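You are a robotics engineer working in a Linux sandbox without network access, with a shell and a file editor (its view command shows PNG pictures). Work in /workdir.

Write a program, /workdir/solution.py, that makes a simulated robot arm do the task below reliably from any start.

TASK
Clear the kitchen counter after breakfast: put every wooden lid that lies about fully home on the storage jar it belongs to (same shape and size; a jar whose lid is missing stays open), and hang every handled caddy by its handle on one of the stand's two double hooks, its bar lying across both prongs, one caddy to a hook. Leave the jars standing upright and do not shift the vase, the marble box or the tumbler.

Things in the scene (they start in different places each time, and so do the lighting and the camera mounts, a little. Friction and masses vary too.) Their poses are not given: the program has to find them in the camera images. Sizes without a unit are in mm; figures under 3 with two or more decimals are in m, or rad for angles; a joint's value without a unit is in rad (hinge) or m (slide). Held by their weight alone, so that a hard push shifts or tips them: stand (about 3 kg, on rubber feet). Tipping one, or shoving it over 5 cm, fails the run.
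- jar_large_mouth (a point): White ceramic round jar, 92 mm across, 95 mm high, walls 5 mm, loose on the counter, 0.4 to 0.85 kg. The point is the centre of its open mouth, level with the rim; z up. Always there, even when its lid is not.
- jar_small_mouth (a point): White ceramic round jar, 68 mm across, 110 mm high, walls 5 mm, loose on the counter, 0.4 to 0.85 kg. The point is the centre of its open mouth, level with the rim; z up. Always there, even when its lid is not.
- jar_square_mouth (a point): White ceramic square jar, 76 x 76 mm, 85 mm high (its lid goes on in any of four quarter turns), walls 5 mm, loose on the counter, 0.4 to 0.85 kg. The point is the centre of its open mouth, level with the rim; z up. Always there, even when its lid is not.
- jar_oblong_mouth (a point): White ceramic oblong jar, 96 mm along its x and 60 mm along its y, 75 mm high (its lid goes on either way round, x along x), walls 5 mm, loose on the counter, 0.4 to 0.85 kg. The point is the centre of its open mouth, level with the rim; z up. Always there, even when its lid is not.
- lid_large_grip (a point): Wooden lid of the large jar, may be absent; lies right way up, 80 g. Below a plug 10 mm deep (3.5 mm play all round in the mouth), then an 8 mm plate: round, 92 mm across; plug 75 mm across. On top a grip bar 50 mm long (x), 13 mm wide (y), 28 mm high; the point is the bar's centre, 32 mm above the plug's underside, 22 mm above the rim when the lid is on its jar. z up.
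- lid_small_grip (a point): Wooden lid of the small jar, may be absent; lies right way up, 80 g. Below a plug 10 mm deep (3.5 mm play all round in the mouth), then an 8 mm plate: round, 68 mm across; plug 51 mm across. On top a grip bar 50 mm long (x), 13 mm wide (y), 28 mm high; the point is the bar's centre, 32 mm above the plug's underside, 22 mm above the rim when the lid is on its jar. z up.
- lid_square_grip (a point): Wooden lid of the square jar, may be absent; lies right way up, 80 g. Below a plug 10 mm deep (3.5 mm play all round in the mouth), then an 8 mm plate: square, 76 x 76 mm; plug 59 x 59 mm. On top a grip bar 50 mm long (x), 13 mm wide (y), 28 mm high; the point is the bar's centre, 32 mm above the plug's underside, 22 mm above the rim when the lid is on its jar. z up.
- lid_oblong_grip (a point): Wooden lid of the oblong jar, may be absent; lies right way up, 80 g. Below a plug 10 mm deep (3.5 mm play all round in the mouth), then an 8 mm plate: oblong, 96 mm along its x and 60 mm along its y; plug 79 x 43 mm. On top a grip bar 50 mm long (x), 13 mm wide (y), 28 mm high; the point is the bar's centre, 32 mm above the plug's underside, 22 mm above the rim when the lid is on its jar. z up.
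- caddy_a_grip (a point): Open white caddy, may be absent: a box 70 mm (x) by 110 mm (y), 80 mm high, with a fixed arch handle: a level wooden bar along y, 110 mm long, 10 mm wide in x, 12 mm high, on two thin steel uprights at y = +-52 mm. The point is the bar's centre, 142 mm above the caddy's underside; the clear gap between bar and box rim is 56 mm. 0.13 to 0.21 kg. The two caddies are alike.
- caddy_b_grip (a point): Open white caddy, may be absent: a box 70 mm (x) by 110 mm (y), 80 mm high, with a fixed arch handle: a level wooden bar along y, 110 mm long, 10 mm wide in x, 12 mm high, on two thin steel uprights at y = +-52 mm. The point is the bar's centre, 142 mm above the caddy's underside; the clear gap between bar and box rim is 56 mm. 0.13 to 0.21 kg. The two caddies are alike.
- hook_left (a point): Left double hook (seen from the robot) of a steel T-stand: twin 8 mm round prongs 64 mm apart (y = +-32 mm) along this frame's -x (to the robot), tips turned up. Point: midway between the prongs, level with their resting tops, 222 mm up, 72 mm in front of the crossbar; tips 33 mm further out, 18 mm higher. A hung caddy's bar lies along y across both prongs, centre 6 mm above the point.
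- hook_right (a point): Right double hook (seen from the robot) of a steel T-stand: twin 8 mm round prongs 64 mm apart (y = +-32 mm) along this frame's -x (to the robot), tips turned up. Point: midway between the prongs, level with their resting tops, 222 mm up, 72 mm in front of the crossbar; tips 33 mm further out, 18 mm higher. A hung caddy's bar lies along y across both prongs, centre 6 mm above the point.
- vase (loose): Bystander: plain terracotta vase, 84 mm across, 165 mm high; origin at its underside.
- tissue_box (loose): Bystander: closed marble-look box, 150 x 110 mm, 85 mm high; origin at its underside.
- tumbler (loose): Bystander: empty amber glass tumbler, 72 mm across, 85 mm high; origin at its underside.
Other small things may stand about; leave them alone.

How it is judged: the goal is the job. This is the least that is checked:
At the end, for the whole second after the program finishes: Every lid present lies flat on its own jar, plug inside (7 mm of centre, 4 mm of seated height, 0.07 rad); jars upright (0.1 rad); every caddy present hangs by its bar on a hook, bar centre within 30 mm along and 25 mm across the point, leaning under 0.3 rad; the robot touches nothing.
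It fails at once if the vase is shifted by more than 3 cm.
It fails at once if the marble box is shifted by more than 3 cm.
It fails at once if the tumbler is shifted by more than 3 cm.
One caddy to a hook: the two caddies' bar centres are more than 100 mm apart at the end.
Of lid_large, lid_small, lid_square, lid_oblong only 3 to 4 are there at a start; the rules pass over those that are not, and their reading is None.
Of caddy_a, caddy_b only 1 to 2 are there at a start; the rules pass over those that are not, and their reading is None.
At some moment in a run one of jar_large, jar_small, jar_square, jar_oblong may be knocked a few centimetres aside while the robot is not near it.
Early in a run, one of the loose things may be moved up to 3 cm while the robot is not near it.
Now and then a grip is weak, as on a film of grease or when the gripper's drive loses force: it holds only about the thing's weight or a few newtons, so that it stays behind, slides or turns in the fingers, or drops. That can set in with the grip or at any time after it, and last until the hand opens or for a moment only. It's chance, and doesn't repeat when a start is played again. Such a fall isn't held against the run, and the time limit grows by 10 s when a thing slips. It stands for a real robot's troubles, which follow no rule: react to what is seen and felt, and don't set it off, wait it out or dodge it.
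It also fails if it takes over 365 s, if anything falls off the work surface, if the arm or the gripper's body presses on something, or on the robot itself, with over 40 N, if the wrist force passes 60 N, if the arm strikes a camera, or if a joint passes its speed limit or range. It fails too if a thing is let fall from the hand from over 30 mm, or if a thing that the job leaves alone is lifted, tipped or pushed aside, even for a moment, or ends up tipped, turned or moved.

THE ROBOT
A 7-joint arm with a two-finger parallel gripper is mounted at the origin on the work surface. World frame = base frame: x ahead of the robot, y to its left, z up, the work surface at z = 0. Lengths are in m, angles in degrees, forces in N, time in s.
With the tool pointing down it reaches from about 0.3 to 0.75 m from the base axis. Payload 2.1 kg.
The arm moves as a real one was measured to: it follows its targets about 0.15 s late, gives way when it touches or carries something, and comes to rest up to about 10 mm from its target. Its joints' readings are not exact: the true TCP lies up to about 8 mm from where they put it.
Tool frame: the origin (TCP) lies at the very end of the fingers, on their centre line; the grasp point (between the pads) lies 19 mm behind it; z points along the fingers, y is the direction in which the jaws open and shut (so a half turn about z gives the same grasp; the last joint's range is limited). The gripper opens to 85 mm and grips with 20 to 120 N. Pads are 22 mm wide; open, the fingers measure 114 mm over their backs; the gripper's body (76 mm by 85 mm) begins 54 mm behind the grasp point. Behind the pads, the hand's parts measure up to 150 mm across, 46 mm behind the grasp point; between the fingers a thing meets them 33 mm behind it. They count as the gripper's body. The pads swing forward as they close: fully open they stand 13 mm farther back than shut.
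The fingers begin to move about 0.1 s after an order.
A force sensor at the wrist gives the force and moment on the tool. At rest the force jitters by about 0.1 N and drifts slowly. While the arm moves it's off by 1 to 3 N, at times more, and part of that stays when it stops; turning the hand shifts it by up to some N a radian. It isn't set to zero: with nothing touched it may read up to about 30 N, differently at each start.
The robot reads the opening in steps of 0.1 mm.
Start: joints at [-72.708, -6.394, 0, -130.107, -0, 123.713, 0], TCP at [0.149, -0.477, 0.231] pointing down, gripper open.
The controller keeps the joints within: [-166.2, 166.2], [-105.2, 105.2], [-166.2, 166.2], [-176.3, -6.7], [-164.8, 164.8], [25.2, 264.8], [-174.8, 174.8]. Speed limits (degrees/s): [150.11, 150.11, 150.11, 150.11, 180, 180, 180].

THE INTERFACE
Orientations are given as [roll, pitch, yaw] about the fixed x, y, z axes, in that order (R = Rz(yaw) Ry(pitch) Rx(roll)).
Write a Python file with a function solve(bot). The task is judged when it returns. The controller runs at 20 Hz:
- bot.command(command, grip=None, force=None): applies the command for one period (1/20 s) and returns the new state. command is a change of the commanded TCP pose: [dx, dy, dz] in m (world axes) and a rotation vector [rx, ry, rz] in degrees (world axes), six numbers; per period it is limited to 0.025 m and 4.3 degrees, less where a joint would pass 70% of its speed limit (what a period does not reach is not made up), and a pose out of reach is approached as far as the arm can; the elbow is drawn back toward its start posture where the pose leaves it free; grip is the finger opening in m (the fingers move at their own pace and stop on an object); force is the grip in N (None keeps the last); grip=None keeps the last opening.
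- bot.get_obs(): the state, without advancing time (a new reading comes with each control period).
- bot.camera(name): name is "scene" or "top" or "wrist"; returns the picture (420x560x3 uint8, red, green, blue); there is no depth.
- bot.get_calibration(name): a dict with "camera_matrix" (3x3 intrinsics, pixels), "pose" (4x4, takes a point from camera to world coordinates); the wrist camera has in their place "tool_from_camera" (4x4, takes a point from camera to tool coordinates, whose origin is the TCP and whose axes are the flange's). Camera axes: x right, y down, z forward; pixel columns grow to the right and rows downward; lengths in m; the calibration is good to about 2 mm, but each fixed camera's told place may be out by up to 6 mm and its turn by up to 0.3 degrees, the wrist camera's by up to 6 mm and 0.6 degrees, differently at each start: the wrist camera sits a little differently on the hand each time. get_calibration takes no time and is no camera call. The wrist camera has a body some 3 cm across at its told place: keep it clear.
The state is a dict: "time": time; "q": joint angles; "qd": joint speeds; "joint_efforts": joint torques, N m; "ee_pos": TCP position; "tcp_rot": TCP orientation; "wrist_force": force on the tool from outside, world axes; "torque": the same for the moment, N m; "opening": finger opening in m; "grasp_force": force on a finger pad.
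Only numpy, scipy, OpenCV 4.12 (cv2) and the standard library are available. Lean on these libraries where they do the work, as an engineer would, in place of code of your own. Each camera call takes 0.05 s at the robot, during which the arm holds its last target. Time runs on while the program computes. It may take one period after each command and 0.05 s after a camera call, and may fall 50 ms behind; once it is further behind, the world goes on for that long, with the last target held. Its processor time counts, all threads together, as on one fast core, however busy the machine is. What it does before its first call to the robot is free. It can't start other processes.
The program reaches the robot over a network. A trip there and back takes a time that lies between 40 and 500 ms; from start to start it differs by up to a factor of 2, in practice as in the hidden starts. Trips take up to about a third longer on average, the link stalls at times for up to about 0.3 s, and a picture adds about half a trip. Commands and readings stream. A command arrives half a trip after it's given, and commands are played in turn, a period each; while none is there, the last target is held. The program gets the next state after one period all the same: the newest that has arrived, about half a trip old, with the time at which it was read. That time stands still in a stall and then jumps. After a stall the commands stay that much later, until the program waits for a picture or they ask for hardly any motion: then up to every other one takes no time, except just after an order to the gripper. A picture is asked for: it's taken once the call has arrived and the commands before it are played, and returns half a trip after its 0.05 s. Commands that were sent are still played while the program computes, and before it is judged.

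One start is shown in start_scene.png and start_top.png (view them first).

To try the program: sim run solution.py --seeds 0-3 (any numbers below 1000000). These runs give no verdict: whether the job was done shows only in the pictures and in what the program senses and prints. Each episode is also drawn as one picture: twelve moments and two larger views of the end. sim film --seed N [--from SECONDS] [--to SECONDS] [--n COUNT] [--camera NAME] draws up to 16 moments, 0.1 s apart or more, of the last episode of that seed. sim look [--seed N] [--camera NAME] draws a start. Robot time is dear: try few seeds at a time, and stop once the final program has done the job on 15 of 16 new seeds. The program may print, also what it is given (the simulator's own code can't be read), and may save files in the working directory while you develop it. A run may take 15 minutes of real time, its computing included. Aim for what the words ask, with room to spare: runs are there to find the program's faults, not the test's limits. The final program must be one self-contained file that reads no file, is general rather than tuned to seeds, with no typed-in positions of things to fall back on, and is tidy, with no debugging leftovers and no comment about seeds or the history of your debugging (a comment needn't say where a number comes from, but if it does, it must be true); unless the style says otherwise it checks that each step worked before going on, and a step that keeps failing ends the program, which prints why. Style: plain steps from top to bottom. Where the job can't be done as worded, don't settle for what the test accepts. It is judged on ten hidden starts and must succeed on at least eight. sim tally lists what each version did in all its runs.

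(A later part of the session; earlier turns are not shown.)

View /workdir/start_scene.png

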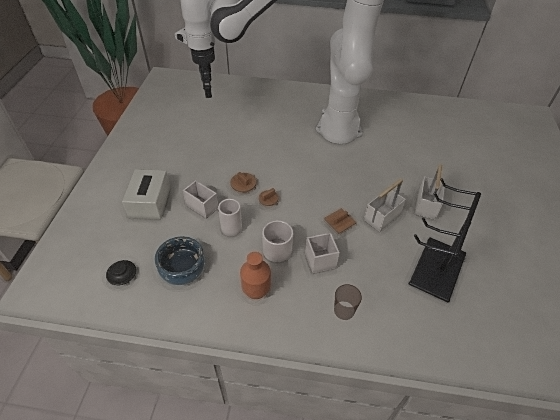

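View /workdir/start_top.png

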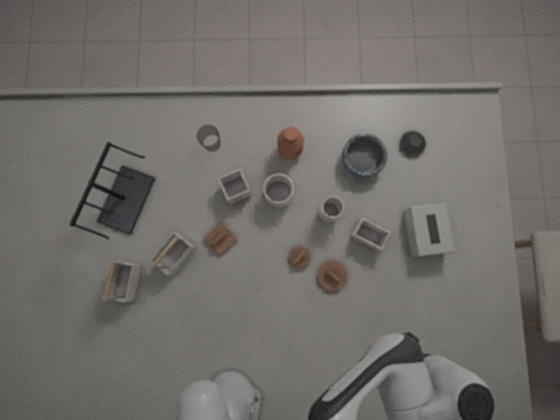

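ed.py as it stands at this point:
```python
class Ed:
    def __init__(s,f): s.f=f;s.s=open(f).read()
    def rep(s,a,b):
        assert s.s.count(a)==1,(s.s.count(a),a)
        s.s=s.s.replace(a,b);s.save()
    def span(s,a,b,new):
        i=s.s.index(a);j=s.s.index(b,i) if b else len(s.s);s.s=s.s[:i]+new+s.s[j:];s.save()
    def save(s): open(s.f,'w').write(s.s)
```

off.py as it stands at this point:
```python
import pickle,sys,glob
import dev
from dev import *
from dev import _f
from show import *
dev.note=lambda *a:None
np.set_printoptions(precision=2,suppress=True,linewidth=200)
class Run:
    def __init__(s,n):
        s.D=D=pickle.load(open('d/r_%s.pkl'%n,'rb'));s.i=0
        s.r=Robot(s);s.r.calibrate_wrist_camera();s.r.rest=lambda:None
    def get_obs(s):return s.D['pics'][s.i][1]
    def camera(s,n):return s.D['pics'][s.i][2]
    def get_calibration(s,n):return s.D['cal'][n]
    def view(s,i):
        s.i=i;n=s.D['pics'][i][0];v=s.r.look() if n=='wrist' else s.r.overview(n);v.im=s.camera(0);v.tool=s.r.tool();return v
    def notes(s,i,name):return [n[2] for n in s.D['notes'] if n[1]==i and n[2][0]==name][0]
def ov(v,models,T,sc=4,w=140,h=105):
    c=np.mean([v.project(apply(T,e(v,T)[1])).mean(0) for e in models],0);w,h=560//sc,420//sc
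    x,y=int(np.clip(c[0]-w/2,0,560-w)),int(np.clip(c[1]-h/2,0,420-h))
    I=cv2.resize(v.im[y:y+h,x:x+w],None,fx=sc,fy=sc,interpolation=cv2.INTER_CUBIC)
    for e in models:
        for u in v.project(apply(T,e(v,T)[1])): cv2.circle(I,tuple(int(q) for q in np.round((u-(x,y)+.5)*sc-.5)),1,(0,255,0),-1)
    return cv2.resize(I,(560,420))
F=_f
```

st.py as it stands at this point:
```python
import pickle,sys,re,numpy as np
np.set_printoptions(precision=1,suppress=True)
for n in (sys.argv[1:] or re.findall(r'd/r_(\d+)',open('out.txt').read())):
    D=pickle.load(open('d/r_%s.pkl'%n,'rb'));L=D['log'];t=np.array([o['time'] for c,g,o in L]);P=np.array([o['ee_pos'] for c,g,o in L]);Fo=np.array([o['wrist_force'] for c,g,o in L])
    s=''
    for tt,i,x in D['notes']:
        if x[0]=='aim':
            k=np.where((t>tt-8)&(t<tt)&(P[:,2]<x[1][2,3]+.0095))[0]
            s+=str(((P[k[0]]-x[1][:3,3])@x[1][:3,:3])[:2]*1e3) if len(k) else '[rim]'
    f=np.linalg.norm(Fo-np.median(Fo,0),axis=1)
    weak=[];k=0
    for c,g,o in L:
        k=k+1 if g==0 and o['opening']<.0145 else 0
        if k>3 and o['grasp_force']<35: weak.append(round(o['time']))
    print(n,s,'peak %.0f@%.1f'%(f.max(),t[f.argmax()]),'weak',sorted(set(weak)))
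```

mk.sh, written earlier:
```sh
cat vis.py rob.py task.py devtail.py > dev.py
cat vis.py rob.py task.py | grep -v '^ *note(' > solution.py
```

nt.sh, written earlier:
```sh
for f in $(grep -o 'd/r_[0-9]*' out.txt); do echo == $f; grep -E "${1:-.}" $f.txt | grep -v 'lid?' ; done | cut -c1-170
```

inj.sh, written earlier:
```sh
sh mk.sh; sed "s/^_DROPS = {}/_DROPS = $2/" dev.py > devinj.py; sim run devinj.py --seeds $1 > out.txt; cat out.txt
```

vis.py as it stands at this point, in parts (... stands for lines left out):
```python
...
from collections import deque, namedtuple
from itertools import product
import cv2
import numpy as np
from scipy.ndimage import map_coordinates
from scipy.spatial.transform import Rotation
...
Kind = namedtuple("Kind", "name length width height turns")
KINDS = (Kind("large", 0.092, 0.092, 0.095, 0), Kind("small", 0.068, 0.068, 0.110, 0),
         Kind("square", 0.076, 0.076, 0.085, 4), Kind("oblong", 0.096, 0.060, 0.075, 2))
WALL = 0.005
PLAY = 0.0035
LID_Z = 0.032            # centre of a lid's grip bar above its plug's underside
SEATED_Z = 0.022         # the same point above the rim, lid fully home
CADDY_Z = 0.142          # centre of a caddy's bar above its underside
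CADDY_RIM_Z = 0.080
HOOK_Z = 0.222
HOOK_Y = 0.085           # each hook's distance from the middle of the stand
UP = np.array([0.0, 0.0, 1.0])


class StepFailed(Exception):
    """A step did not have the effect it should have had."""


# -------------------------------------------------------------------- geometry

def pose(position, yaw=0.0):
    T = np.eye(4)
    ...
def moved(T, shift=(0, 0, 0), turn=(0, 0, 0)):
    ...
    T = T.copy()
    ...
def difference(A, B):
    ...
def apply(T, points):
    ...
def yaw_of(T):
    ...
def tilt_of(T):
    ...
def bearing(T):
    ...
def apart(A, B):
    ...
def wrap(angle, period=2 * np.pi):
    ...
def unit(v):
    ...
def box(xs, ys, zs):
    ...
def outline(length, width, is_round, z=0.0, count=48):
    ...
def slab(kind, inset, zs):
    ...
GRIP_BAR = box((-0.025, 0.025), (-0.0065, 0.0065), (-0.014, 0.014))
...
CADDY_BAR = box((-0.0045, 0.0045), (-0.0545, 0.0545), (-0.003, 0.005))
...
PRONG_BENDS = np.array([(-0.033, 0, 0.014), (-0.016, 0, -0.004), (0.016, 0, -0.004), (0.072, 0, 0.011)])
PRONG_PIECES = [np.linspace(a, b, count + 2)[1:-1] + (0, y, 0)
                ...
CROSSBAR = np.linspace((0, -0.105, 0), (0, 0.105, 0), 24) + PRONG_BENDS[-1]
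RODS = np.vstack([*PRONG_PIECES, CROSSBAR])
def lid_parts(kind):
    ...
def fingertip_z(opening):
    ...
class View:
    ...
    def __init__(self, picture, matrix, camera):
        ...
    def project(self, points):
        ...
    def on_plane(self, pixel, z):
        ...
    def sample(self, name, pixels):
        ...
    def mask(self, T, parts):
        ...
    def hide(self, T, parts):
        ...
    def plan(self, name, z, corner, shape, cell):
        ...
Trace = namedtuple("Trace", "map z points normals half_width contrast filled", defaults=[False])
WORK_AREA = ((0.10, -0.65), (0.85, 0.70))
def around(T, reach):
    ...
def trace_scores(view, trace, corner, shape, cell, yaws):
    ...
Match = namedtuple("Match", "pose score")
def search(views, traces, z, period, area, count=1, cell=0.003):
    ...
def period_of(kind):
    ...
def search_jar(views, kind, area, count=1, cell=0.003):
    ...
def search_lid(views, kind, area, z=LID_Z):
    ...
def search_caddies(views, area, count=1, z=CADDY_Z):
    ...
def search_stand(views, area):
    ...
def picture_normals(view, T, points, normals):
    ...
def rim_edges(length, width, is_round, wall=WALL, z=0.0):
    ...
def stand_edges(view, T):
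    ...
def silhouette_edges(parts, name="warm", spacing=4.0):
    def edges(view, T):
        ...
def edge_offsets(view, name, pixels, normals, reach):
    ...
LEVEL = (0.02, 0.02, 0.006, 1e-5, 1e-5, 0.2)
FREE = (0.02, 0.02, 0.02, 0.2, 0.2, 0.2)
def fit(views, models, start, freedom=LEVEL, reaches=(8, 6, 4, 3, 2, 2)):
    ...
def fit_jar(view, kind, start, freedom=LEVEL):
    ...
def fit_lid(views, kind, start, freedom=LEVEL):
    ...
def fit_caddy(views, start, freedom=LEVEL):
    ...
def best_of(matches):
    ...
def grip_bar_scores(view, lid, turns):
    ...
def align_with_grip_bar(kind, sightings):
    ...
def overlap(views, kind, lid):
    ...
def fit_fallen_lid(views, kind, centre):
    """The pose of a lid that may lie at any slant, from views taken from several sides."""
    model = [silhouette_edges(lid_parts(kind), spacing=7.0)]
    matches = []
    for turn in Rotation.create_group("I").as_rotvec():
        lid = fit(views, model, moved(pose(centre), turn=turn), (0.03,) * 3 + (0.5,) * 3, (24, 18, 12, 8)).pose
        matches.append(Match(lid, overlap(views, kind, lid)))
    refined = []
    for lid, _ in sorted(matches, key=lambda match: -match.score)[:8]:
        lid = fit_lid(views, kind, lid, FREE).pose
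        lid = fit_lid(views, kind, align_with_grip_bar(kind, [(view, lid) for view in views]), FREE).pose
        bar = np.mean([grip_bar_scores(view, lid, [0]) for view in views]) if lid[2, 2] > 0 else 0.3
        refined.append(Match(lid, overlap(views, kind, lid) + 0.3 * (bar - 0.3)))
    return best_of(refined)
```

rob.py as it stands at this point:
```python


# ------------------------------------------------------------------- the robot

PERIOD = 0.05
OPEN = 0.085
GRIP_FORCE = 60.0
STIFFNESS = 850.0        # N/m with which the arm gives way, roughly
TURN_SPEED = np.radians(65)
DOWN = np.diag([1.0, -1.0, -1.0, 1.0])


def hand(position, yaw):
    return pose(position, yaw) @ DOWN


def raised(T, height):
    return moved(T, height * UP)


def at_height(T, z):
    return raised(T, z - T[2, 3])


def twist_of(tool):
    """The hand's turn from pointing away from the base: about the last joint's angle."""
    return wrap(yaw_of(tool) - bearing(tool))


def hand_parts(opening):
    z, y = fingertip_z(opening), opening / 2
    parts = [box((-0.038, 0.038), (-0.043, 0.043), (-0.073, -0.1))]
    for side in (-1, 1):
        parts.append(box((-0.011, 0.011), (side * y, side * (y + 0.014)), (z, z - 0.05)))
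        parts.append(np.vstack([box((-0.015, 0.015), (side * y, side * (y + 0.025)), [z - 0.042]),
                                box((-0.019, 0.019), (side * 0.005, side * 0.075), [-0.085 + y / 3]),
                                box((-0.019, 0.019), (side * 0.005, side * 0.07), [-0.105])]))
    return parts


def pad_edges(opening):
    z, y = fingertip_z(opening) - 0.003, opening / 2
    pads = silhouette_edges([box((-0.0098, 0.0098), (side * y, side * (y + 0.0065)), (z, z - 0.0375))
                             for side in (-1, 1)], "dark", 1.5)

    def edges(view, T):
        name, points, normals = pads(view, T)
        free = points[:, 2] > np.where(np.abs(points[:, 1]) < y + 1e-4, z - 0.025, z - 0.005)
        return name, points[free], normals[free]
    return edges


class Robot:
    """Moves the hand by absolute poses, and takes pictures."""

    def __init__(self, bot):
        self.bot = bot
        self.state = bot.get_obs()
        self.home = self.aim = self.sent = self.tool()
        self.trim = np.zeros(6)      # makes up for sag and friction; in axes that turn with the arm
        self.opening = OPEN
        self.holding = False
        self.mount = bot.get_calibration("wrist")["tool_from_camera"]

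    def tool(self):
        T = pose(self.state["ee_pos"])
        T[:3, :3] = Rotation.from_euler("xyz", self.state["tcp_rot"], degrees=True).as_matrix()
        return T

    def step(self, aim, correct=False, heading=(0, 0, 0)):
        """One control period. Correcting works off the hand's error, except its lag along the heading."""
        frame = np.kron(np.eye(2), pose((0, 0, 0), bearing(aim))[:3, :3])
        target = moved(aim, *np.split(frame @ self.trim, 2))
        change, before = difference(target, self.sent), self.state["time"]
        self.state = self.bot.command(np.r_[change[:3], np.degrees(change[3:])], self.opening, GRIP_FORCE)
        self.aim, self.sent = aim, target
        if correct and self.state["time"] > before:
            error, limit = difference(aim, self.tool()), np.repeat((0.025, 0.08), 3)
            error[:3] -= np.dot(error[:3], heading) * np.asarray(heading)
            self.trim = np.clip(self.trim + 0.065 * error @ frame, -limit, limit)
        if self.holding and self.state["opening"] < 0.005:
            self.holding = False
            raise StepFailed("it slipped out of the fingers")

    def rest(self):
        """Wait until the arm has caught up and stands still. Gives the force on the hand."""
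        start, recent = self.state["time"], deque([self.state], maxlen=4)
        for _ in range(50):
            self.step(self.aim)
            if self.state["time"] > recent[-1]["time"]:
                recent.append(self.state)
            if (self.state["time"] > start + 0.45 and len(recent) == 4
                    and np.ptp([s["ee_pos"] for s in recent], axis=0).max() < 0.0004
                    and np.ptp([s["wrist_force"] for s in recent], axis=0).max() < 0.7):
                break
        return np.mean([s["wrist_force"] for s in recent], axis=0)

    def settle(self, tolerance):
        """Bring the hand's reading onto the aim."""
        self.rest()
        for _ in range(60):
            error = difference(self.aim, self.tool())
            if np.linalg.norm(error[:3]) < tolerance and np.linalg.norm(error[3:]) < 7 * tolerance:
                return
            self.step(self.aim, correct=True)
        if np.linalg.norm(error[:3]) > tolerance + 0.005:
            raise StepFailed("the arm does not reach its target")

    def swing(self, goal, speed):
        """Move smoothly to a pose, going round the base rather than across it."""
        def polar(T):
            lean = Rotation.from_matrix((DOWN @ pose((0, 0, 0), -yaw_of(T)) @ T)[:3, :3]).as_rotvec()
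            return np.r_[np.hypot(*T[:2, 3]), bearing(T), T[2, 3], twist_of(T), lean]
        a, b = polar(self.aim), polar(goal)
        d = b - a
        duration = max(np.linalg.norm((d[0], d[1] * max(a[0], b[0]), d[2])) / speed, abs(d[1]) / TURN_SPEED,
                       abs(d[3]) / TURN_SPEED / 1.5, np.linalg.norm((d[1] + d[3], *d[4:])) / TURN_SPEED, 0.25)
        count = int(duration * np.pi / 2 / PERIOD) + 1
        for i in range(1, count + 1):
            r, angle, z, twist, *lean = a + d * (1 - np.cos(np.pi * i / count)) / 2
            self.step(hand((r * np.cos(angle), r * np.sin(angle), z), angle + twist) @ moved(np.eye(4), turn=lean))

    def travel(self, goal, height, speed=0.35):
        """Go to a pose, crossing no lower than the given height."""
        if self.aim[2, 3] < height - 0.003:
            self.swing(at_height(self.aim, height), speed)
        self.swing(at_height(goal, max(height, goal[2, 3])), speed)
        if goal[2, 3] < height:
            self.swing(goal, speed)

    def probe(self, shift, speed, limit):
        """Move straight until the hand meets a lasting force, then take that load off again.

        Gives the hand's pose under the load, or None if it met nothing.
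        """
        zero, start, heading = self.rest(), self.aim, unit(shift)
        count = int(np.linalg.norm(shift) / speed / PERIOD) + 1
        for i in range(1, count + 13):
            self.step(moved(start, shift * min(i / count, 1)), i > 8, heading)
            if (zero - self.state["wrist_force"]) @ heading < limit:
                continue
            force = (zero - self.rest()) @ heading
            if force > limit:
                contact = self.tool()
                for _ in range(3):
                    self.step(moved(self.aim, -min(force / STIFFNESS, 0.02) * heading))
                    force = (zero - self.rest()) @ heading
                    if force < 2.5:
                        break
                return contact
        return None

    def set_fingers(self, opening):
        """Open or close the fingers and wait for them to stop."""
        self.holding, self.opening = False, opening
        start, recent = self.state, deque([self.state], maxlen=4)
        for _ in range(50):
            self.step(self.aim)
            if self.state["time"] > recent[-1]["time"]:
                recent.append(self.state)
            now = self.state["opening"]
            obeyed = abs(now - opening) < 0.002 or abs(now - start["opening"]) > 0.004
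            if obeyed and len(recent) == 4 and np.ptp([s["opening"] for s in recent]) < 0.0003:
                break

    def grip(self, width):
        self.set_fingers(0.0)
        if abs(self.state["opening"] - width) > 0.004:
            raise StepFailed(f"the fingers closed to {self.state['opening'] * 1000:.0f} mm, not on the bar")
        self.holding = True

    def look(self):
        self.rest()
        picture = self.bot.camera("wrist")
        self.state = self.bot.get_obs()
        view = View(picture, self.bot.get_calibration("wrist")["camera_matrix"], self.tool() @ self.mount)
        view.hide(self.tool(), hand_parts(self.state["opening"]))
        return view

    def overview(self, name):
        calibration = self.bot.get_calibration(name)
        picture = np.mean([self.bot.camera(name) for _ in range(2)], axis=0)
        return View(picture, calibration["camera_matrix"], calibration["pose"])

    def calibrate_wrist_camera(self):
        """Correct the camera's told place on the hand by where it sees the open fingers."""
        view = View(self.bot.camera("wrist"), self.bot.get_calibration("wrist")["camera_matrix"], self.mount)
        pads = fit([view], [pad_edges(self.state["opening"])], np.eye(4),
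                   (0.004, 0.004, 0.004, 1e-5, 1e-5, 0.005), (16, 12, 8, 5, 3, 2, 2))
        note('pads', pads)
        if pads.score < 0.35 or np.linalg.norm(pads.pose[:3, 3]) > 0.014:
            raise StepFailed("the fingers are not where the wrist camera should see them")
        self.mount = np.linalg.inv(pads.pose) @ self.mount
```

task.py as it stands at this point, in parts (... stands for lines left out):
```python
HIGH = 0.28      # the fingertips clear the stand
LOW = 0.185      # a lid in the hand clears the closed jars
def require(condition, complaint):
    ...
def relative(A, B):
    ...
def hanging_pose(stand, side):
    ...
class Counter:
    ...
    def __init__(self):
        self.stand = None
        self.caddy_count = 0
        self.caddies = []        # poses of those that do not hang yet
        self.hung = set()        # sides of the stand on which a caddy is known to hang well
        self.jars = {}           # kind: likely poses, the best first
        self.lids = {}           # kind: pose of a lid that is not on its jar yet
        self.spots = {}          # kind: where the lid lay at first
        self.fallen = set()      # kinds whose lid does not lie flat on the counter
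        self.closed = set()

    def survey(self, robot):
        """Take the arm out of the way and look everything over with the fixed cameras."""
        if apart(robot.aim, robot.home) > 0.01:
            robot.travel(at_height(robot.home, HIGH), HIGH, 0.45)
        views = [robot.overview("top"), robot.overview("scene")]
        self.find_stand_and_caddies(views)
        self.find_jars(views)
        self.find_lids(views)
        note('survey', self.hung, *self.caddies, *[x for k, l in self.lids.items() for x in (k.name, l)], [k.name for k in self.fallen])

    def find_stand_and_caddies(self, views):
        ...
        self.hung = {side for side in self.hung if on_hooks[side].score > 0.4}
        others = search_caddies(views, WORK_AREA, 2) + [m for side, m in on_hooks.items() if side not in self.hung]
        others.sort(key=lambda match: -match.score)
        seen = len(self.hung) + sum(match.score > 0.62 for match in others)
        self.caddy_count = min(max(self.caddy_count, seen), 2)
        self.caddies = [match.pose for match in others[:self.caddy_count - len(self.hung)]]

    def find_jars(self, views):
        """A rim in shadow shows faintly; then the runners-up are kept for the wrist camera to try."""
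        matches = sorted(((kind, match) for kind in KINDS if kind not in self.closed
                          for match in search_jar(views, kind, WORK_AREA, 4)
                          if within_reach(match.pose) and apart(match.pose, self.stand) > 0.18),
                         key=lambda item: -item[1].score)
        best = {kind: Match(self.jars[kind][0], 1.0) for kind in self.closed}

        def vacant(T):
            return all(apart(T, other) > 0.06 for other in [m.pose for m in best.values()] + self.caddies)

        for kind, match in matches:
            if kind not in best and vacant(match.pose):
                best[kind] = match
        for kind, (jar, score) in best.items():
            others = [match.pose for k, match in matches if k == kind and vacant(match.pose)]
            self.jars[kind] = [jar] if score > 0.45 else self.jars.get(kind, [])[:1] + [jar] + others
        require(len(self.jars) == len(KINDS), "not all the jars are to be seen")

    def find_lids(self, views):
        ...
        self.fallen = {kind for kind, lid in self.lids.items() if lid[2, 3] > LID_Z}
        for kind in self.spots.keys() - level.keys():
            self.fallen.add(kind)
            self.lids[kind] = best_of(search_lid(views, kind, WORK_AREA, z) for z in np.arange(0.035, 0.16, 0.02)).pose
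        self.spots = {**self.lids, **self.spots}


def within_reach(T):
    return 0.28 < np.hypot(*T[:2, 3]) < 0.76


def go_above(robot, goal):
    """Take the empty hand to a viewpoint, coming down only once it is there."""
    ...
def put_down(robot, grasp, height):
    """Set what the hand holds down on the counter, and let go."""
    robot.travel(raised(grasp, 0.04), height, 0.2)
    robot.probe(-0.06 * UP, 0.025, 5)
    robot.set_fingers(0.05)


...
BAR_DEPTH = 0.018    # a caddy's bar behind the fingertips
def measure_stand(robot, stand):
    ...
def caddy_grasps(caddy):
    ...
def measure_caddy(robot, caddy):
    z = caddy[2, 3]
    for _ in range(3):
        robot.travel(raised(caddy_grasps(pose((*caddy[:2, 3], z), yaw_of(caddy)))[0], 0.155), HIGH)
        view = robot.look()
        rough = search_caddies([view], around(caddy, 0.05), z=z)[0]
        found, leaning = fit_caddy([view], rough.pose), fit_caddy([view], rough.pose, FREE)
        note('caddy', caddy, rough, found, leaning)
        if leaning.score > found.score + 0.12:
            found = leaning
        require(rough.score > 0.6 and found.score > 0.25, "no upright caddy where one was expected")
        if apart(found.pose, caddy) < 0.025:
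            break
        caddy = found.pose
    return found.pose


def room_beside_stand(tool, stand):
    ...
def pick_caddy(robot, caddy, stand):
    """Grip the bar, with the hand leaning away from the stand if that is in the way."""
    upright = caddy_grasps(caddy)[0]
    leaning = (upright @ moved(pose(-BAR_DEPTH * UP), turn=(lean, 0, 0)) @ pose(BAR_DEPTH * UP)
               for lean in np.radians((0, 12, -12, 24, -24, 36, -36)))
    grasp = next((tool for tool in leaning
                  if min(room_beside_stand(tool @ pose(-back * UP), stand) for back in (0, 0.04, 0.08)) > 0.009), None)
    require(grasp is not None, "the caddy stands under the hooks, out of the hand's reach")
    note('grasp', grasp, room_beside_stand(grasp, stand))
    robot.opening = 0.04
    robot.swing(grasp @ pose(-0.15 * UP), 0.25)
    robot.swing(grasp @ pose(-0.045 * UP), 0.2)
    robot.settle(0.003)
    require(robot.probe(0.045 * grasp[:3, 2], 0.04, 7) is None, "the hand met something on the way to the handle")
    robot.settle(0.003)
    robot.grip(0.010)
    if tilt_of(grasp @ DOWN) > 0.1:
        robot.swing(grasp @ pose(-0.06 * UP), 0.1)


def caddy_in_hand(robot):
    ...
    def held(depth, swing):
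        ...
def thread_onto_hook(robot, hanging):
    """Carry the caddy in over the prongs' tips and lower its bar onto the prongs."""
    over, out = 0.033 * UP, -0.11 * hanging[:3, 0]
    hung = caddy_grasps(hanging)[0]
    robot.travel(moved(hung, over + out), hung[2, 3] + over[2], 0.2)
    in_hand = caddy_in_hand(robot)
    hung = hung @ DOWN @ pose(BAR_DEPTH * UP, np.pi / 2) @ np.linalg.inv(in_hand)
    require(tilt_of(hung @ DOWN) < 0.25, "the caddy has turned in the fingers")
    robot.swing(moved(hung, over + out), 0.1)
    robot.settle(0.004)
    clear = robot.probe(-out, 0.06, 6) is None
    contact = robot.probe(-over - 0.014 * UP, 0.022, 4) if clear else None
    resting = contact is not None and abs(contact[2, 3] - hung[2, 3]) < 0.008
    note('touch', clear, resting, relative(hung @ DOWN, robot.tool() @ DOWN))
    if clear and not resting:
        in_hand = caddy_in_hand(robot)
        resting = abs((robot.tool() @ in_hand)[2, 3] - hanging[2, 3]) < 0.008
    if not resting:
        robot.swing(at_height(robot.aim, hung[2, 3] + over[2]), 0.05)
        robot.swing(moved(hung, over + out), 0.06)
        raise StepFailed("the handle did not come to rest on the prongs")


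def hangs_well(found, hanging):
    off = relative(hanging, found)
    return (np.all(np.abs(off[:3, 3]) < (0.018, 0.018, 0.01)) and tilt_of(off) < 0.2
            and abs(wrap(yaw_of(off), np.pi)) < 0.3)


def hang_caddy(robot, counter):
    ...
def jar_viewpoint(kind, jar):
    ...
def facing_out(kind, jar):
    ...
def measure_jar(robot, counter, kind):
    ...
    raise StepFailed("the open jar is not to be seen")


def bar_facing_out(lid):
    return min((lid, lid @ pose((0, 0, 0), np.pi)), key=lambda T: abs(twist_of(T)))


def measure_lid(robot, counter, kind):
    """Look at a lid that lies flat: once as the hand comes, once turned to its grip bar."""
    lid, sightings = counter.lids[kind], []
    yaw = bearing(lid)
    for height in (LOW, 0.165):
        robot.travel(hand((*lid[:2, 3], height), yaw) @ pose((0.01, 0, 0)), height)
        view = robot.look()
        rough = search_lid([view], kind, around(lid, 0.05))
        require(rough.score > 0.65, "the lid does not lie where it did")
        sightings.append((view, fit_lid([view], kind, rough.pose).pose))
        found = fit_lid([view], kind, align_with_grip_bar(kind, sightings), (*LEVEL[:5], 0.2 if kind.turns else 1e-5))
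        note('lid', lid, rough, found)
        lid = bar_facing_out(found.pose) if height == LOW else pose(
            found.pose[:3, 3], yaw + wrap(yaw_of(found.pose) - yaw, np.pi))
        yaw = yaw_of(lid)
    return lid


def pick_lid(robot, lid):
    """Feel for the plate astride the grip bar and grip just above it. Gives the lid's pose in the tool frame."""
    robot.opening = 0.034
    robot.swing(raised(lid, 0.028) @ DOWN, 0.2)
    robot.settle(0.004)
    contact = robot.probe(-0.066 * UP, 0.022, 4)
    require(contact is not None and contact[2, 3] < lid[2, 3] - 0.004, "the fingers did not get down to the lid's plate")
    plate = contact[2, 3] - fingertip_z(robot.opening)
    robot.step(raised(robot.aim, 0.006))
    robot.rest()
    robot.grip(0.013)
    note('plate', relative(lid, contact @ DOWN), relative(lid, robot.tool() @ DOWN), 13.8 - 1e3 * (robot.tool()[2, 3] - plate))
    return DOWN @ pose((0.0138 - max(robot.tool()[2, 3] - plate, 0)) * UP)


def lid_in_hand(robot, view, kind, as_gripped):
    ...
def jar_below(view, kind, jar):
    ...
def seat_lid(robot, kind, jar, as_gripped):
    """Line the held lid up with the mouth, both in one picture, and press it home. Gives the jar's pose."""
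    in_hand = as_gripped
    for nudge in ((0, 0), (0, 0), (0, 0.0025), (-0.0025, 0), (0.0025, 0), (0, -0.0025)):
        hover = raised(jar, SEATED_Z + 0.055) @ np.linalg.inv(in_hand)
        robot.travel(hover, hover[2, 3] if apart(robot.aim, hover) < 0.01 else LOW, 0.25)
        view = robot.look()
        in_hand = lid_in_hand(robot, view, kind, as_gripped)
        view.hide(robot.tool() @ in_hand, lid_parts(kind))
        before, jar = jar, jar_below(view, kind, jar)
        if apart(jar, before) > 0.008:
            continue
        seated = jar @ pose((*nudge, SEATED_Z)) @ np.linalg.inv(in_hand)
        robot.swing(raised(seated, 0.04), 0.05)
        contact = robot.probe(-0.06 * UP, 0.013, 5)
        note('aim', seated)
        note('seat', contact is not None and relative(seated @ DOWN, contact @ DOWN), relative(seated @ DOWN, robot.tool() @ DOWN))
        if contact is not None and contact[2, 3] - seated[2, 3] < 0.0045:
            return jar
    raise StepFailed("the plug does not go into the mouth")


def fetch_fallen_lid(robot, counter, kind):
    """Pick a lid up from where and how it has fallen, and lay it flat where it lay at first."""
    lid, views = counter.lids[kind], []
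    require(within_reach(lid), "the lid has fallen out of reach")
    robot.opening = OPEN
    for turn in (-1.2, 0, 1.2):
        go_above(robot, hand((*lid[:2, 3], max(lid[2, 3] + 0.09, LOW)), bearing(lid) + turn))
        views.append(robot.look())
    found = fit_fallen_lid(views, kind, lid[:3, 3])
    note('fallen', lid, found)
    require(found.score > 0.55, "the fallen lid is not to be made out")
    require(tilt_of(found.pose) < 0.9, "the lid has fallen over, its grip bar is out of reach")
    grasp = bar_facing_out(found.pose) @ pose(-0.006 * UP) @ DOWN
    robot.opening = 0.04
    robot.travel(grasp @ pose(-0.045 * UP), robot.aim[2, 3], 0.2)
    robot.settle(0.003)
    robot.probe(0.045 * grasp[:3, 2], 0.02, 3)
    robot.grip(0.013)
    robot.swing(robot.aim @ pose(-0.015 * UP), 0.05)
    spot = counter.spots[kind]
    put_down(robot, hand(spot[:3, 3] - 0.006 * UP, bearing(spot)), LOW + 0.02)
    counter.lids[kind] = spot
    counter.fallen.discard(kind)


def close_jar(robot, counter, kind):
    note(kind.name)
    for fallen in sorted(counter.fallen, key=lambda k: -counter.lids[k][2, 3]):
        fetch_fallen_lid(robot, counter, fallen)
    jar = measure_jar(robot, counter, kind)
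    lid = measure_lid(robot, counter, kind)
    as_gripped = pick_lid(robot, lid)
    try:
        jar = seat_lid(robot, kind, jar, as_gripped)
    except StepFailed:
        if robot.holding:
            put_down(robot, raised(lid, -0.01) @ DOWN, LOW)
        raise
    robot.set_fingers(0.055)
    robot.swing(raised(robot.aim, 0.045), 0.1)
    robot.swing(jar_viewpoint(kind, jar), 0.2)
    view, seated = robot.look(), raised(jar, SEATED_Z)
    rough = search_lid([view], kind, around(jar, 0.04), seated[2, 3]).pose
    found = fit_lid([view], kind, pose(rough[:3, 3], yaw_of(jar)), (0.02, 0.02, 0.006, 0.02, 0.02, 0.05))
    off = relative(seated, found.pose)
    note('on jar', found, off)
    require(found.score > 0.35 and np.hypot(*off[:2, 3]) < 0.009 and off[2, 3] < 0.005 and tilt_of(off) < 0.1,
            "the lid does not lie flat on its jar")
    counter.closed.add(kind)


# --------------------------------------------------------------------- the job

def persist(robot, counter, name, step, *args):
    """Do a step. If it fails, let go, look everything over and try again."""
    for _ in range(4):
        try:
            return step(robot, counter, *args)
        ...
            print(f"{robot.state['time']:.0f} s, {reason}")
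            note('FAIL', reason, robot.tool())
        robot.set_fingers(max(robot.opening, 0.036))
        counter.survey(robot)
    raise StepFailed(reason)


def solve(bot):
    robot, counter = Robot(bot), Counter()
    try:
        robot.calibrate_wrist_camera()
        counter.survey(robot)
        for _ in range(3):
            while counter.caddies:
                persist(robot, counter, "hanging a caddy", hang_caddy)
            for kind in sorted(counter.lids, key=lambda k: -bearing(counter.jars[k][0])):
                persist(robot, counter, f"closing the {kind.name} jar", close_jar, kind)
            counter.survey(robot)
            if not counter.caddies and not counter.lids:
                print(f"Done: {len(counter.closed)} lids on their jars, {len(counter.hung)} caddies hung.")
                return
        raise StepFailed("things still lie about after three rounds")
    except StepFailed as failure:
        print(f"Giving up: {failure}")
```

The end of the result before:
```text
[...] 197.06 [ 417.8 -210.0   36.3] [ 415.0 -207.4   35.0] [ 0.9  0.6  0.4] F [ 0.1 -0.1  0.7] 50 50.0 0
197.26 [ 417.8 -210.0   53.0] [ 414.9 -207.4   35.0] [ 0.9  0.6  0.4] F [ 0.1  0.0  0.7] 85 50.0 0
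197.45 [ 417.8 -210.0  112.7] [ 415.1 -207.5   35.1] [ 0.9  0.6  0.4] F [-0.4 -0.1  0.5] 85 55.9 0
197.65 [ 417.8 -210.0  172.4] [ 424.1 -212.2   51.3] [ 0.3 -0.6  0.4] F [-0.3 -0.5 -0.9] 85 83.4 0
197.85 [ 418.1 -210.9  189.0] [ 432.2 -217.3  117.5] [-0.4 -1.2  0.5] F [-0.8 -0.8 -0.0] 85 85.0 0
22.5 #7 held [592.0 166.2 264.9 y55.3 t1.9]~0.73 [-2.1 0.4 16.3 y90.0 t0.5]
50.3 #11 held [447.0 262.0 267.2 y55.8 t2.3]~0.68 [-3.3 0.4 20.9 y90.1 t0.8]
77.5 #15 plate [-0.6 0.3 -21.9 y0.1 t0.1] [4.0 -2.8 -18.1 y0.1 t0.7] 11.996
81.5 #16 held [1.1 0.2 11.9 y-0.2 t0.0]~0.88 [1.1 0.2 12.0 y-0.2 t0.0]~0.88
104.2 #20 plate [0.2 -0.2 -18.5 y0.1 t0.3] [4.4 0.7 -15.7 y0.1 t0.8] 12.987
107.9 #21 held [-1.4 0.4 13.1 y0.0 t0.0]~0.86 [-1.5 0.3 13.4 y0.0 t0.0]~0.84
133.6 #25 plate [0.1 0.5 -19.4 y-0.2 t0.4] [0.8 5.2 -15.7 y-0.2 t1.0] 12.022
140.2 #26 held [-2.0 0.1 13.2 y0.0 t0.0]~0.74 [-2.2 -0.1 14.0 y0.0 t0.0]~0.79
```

```bash
cd /workdir; python3 - <<'E'
from ed import Ed
v=Ed('vis.py')
v.span("    refined = []\n","        lid = fit_lid(views, kind, align",'''    # A lid looks much the same upside down, so each good match is tried both ways up.
    ways_up = (np.eye(4), pose(-0.036 * UP) @ DOWN)
    refined = []
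    for (lid, _), way_up in product(sorted(matches, key=lambda match: -match.score)[:6], ways_up):
        lid = fit_lid(views, kind, lid @ way_up, FREE).pose
''')
v.rep("UP = np.array([0.0, 0.0, 1.0])\n","UP = np.array([0.0, 0.0, 1.0])\nDOWN = np.diag([1.0, -1.0, -1.0, 1.0])      # half a turn about x: z then points down\n")
r=Ed('rob.py')
r.rep("DOWN = np.diag([1.0, -1.0, -1.0, 1.0])\n","")
r.rep("    def look(self):",'''    def lift_off(self):
        """Lift what has been gripped a little, and check that it has come along and is held firmly."""
        self.swing(self.aim @ pose(-0.022 * UP), 0.06)
        self.rest()
        if self.state["grasp_force"] < 8:
            raise StepFailed("the grip is too weak to carry it")

    def look(self):''')
t=Ed('task.py')
t.rep("        self.closed = set()\n","        self.closed = set()      # kinds whose lid is known to be fully home\n        self.shaken = set()      # kinds whose jar was knocked after it had been closed\n")
t.rep("        self.find_jars(views)\n","        self.find_closed_jars(views)\n        self.find_jars(views)\n")
t.rep("    def find_jars",'''    def find_closed_jars(self, views):
        for kind in self.closed | self.shaken:
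            jar, z = self.jars[kind][0], kind.height + SEATED_Z
            lid, score = best_of(search_lid([view], kind, around(jar, 0.025), z) for view in views)
            note('  closed', kind.name, lid, score)
            if score < 0.7:
                lid, score = search_lid(views, kind, around(jar, 0.10), z)
                self.closed.discard(kind)
                self.shaken.discard(kind)
                if score < 0.6:
                    continue
                self.shaken.add(kind)
                self.jars[kind] = [facing_out(kind, at_height(lid, jar[2, 3]))]
            hide_lid(views, kind, lid)

    def find_jars''')
t.rep("        matches = sorted(((kind, match) for kind in KINDS if kind not in self.closed\n","        best = {kind: Match(self.jars[kind][0], 1.0) for kind in self.closed | self.shaken}\n        matches = sorted(((kind, match) for kind in KINDS if kind not in best\n")
t.rep("        best = {kind: Match(self.jars[kind][0], 1.0) for kind in self.closed}\n","")
t.span("        matches = []\n        for kind in KINDS:","def within_reach",'''        kinds = [kind for kind in KINDS if kind not in self.closed | self.shaken]
        self.lids = {}
        matches = {kind: search_lid(views[:1], kind, WORK_AREA) for kind in kinds}
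        for kind, (lid, score) in sorted(matches.items(), key=lambda item: -item[1].score):
            on_counter = (apart(lid, self.spots.get(kind, lid)) < 0.04
                          or search_lid(views[1:], kind, around(lid, 0.018)).score > 0.55)
            if (score > 0.8 and on_counter and within_reach(lid)
                    and all(apart(lid, other) > 0.05 for other in self.lids.values())):
                self.lids[kind] = lid
                self.spots.setdefault(kind, lid)
                hide_lid(views, kind, lid)
        self.fallen = {kind for kind in kinds if kind in self.spots and kind not in self.lids}
        for kind in self.fallen:
            self.lids[kind] = best_of(search_lid(views, kind, WORK_AREA, z) for z in np.arange(0.035, 0.16, 0.02)).pose


def hide_lid(views, kind, lid):
    for view in views:
        view.hide(lid, [slab(kind, -0.006, (-LID_Z, -0.014))])


''')
t.rep("robot.probe(-0.06 * UP, 0.025, 5)","robot.probe(-0.06 * UP, 0.018, 4)")
t.rep("""    robot.grip(0.010)
    if tilt_of(grasp @ DOWN) > 0.1:
        robot.swing(grasp @ pose(-0.06 * UP), 0.1)
""","    robot.grip(0.010)\n")
t.rep('rough.score > 0.6 and found.score > 0.25, "no upright caddy where one was expected"','rough.score > 0.6 and found.score > 0.32, "no upright caddy is there; it may have fallen over"')
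t.span("    over, out = 0.033","def hangs_well",'''    over, out = 0.033 * UP, -0.11 * hanging[:3, 0]
    hung = caddy_grasps(hanging)[0]
    robot.lift_off()
    if tilt_of(robot.aim @ DOWN) > 0.1:
        robot.swing(moved(robot.aim, 0.4 * out), 0.1)
    robot.travel(moved(hung, over + out), hung[2, 3] + over[2], 0.15)
    hung = hung @ DOWN @ pose(BAR_DEPTH * UP, np.pi / 2) @ np.linalg.inv(caddy_in_hand(robot))
    require(tilt_of(hung @ DOWN) < 0.25, "the caddy has turned in the fingers")
    robot.swing(moved(hung, over + out), 0.1)
    robot.settle(0.004)
    try:
        require(robot.probe(-out, 0.045, 6) is None, "the caddy met the hook on the way in")
        contact = robot.probe(-over - 0.014 * UP, 0.02, 4)
        note('touch', contact is not None, relative(hung @ DOWN, robot.tool() @ DOWN))
        if contact is None or abs(contact[2, 3] - hung[2, 3]) > 0.008:
            in_hand = caddy_in_hand(robot)
            require(hangs_well(robot.tool() @ in_hand, hanging), "the handle did not come to rest on the prongs")
    except StepFailed:
        if robot.holding:
            robot.swing(at_height(robot.aim, hung[2, 3] + over[2]), 0.05)
            robot.swing(moved(hung, over + out), 0.06)
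        raise


''')
t.span("def measure_lid","def pick_lid",'''def measure_lid(robot, counter, kind):
    """Look at a lid that lies flat: once with the hand facing out, once turned to the grip bar."""
    lid, sightings = pose(counter.lids[kind][:3, 3], bearing(counter.lids[kind])), []
    freedom = (*LEVEL[:5], 0.2 if kind.turns else 1e-5)
    for height in (LOW, 0.165):
        robot.travel(at_height(lid, height) @ DOWN @ pose((0.01, 0, 0)), height)
        view = robot.look()
        rough = search_lid([view], kind, around(lid, 0.055))
        require(rough.score > 0.65, "the lid does not lie where it did")
        sightings.append((view, fit_lid([view], kind, rough.pose).pose))
        found = fit_lid([view], kind, align_with_grip_bar(kind, sightings), freedom).pose
        note('lid', lid, rough, found)
        lid = pose(found[:3, 3], yaw_of(lid) + wrap(yaw_of(found) - yaw_of(lid), np.pi))
    return lid if abs(twist_of(lid)) < 2 else bar_facing_out(lid)


''')
t.rep("robot.probe(-0.066 * UP, 0.022, 4)","robot.probe(-0.075 * UP, 0.02, 4)")
t.rep("raised(robot.aim, 0.006)","raised(robot.aim, 0.007)")
t.rep("    in_hand = as_gripped\n","    in_hand = as_gripped\n    robot.lift_off()\n")
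t.rep("else LOW, 0.25)","else LOW, 0.2)")
t.rep("    robot.probe(0.045 * grasp[:3, 2], 0.02, 3)\n","    if robot.probe(0.045 * grasp[:3, 2], 0.02, 4) is None:\n        robot.settle(0.002)\n")
t.span("def close_jar","# --------------------------------------------------------------------- the job",'''def check_lid(robot, kind, jar, leeway):
    """See that the lid lies level, at the height of a lid fully home, within leeway of the jar's known place."""
    go_above(robot, jar_viewpoint(kind, jar))
    view, seated = robot.look(), raised(jar, SEATED_Z)
    rough = search_lid([view], kind, around(jar, 0.04), seated[2, 3]).pose
    found = fit_lid([view], kind, pose(rough[:3, 3], yaw_of(jar)), (0.02, 0.02, 0.006, 0.02, 0.02, 0.05))
    off = relative(seated, found.pose)
    note('on jar', found, off)
    require(found.score > 0.35 and apart(found.pose, jar) < leeway and off[2, 3] < 0.004 and tilt_of(off) < 0.08,
            "the lid does not lie flat on its jar")


def close_jar(robot, counter, kind):
    note(kind.name)
    for fallen in sorted(counter.fallen, key=lambda k: -counter.lids[k][2, 3]):
        fetch_fallen_lid(robot, counter, fallen)
    if kind in counter.shaken:
        counter.shaken.discard(kind)
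        check_lid(robot, kind, counter.jars[kind][0], 0.03)
        counter.closed.add(kind)
        return
    jar = measure_jar(robot, counter, kind)
    lid = measure_lid(robot, counter, kind)
    as_gripped = pick_lid(robot, lid)
    try:
        jar = seat_lid(robot, kind, jar, as_gripped)
    except StepFailed:
        if robot.holding:
            put_down(robot, raised(lid, -0.01) @ DOWN, LOW)
        raise
    robot.set_fingers(0.055)
    robot.swing(raised(robot.aim, 0.045), 0.1)
    check_lid(robot, kind, jar, 0.008)
    counter.jars[kind] = [jar]
    counter.closed.add(kind)


''')
t.rep("    robot.travel(raised(grasp, 0.04), height, 0.2)\n    robot.probe(-0.06 * UP, 0.018, 4)","    if apart(robot.aim, grasp) > 0.02:\n        robot.travel(raised(grasp, 0.04), height, 0.2)\n    robot.probe((grasp[2, 3] - 0.025 - robot.aim[2, 3]) * UP, 0.018, 4)")
t.span("def solve",None,'''def solve(bot):
    robot, counter = Robot(bot), Counter()
    try:
        # 1. Find out how the wrist camera sits and what is on the counter.
        robot.calibrate_wrist_camera()
        counter.survey(robot)
        for _ in range(3):
            # 2. Hang the caddies first: their handles stand in the hand's way to the lids.
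            while counter.caddies:
                persist(robot, counter, "hanging a caddy", hang_caddy)
            # 3. Close the jars, from left to right.
            for kind in sorted({*counter.lids, *counter.shaken}, key=lambda k: -bearing(counter.jars[k][0])):
                persist(robot, counter, f"closing the {kind.name} jar", close_jar, kind)
            # 4. Withdraw, and see that nothing is left over or has been disturbed.
            counter.survey(robot)
            if not (counter.caddies or counter.lids or counter.shaken):
                print(f"Done. Lids on their jars: {len(counter.closed)}. Caddies hung: {len(counter.hung)}.")
                return
        raise StepFailed("things still lie about after three rounds")
    except StepFailed as failure:
        print(f"Giving up: {failure}")
''')
E
sh mk.sh; python3 - <<'E'
from off import *
R=Run(1)
for a in (26,33,40): 
    m=fit_fallen_lid([R.view(i) for i in range(a,a+3)],KINDS[3],(.571,-.314,.097));print(F(m),m.pose[2,2])
R=Run(2)
for a,k,c in ((26,1,(.607,-.158,.132)),(42,2,(.415,-.422,.107))):
    m=fit_fallen_lid([R.view(i) for i in range(a,a+3)],KINDS[k],c);print(F(m),m.pose[2,2])
E
sh inj.sh 18-19 '{1: 5.6, 4: 3.0}'; sh nt.sh 'INJ|FAIL|survey|fallen|on jar|hung|caddy|grasp|seat'; python3 st.py
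```

```text
[579.0 -317.1 68.4 y-146.1 t0.5]~0.96 -0.9999572995252347
[579.1 -317.0 68.4 y-146.2 t0.3]~0.96 -0.9999904268401492
[579.1 -317.1 68.3 y-146.3 t0.5]~0.96 -0.999964206308334
[621.2 -172.5 142.5 y147.2 t20.1]~1.00 0.9392756993902408
[422.2 -432.4 111.8 y125.4 t1.1]~1.05 0.9998237014525188
seed 18: ran (79.87 s, 3.91 s of it while the program computed)
  peaks (forces smoothed over 0.04 s; joint_speed as a share of its limit): {'wrist_N': 4.0, 'joint_speed': 0.42}
  printed:
    25 s, hanging a caddy: it slipped out of the fingers
    40 s, hanging a caddy: no upright caddy is there; it may have fallen over
    56 s, hanging a caddy: no upright caddy is there; it may have fallen over
    72 s, hanging a caddy: no upright caddy is there; it may have fallen over
    Giving up: hanging a caddy: no upright caddy is there; it may have fallen over
    d/r_35872
seed 19: ran (80.25 s, 3.67 s of it while the program computed)
  peaks (forces smoothed over 0.04 s; joint_speed as a share of its limit): {'wrist_N': 2.49, 'joint_speed': 0.37}
  printed:
    25 s, hanging a caddy: it slipped out of the fingers
    41 s, hanging a caddy: no upright caddy is there; it may have fallen over
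    57 s, hanging a caddy: no upright caddy is there; it may have fallen over
    72 s, hanging a caddy: no upright caddy is there; it may have fallen over
    Giving up: hanging a caddy: no upright caddy is there; it may have fallen over
    d/r_37163
seed 18 drawn, picture: /workdir/pics/film_37_18.png
seed 19 drawn, picture: /workdir/pics/film_37_19.png
2 run
== d/r_35872
2.3 #4 survey set() [355.0 310.0 142.0 y60.0 t0.0] [433.0 193.0 142.0 y35.0 t0.0] small [460.0 -86.0 32.0 y0.0 t0.0] large [466.0 49.0 32.0 y0.0 t0.0] square [430.0 -218.
12.6 #6 caddy [433.0 193.0 142.0 y35.0 t0.0] [434.0 188.0 142.0 y35.0 t0.0]~0.98 [435.7 187.2 145.8 y35.3 t0.0]~0.64 [435.4 186.8 146.9 y35.2 t0.6]~0.63
12.6 #6 grasp [435.7 187.2 127.8 y-54.7 t0.0] 0.067
23.9 #7 INJECT [577.1  162.92 247.98]
24.7 #7 FAIL hanging a caddy: it slipped out of the fingers [578.6 162.9 259.8 y-33.7 t1.7]
31.0 #11 survey set() [355.0 310.0 142.0 y60.0 t0.0] [742.0 274.0 142.0 y75.0 t0.0] small [460.0 -86.0 32.0 y0.0 t0.0] large [466.0 49.0 32.0 y0.0 t0.0] square [430.0 -21
39.9 #13 caddy [742.0 274.0 142.0 y75.0 t0.0] [692.0 287.0 142.0 y75.0 t0.0]~0.54 [689.8 288.8 125.3 y75.6 t0.0]~0.18 [704.7 284.0 130.0 y77.1 t13.8]~0.10
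39.9 #13 FAIL hanging a caddy: no upright caddy is there; it may have fallen over [732.1 271.8 274.9 y-13.3 t1.7]
46.7 #17 survey set() [355.0 310.0 142.0 y60.0 t0.0] [739.0 274.0 142.0 y75.0 t0.0] small [460.0 -86.0 32.0 y0.0 t0.0] large [466.0 49.0 32.0 y0.0 t0.0] square [430.0 -21
55.6 #19 caddy [739.0 274.0 142.0 y75.0 t0.0] [689.0 284.0 142.0 y70.0 t0.0]~0.55 [688.0 288.2 123.7 y72.3 t0.0]~0.16 [701.9 284.6 128.8 y77.5 t14.6]~0.19
55.6 #19 FAIL hanging a caddy: no upright caddy is there; it may have fallen over [729.6 272.7 275.3 y-13.2 t2.3]
62.4 #23 survey set() [355.0 310.0 142.0 y60.0 t0.0] [742.0 277.0 142.0 y75.0 t0.0] small [460.0 -86.0 32.0 y0.0 t0.0] large [466.0 49.0 32.0 y0.0 t0.0] square [430.0 -21
71.6 #25 caddy [742.0 277.0 142.0 y75.0 t0.0] [692.0 287.0 142.0 y75.0 t0.0]~0.55 [689.4 289.2 129.0 y75.2 t0.0]~0.14 [700.8 286.0 132.3 y77.4 t11.1]~0.20
71.6 #25 FAIL hanging a caddy: no upright caddy is there; it may have fallen over [732.3 276.5 274.6 y-13.2 t2.1]
78.4 #29 survey set() [355.0 310.0 142.0 y60.0 t0.0] [742.0 277.0 142.0 y75.0 t0.0] small [460.0 -86.0 32.0 y0.0 t0.0] large [466.0 49.0 32.0 y0.0 t0.0] square [430.0 -21
== d/r_37163
2.6 #4 survey set() [340.0 310.0 142.0 y70.0 t0.0] large [472.0 34.0 32.0 y0.0 t0.0] small [463.0 -74.0 32.0 y0.0 t0.0] square [358.0 -296.0 32.0 y50.0 t0.0] []
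12.4 #6 caddy [340.0 310.0 142.0 y70.0 t0.0] [350.0 308.0 142.0 y70.0 t0.0]~0.99 [348.8 307.7 145.2 y70.6 t0.0]~0.62 [348.8 307.8 144.6 y70.6 t0.2]~0.63
12.4 #6 grasp [348.8 307.7 127.2 y-19.4 t0.0] 0.055
24.1 #7 INJECT [448.14 237.46 248.3 ]
25.0 #7 FAIL hanging a caddy: it slipped out of the fingers [451.2 237.0 253.4 y-28.9 t2.4]
31.8 #11 survey set() [532.0 334.0 142.0 y80.0 t0.0] large [472.0 34.0 32.0 y0.0 t0.0] small [463.0 -74.0 32.0 y0.0 t0.0] square [358.0 -296.0 32.0 y55.0 t0.0] []
41.0 #13 caddy [532.0 334.0 142.0 y80.0 t0.0] [512.0 359.0 142.0 y75.0 t0.0]~0.74 [512.8 359.9 130.1 y75.0 t0.0]~0.29 [520.6 355.5 139.5 y75.7 t8.4]~0.30
41.0 #13 FAIL hanging a caddy: no upright caddy is there; it may have fallen over [538.3 332.1 278.0 y-9.2 t1.7]
47.5 #17 survey set() [529.0 334.0 142.0 y80.0 t0.0] large [472.0 34.0 32.0 y0.0 t0.0] small [463.0 -74.0 32.0 y0.0 t0.0] square [358.0 -296.0 32.0 y50.0 t0.0] []
56.7 #19 caddy [529.0 334.0 142.0 y80.0 t0.0] [512.0 359.0 142.0 y75.0 t0.0]~0.73 [515.9 360.3 121.3 y75.9 t0.0]~0.31 [531.8 352.8 137.7 y76.7 t16.0]~0.29
56.7 #19 FAIL hanging a caddy: no upright caddy is there; it may have fallen over [535.3 332.1 278.0 y-9.2 t1.7]
63.2 #23 survey set() [529.0 334.0 142.0 y80.0 t0.0] large [472.0 34.0 32.0 y0.0 t0.0] small [463.0 -74.0 32.0 y0.0 t0.0] square [358.0 -296.0 32.0 y55.0 t0.0] []
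72.4 #25 caddy [529.0 334.0 142.0 y80.0 t0.0] [512.0 359.0 142.0 y75.0 t0.0]~0.73 [516.8 359.9 122.3 y75.2 t0.0]~0.28 [535.8 350.8 144.3 y77.8 t20.2]~0.30
72.4 #25 FAIL hanging a caddy: no upright caddy is there; it may have fallen over [535.3 332.1 278.0 y-9.2 t1.6]
78.8 #29 survey set() [532.0 334.0 142.0 y80.0 t0.0] large [472.0 34.0 32.0 y0.0 t0.0] small [463.0 -74.0 32.0 y0.0 t0.0] square [358.0 -296.0 32.0 y55.0 t0.0] []
35872  peak 5@38.6 weak []
37163  peak 3@74.9 weak []
```

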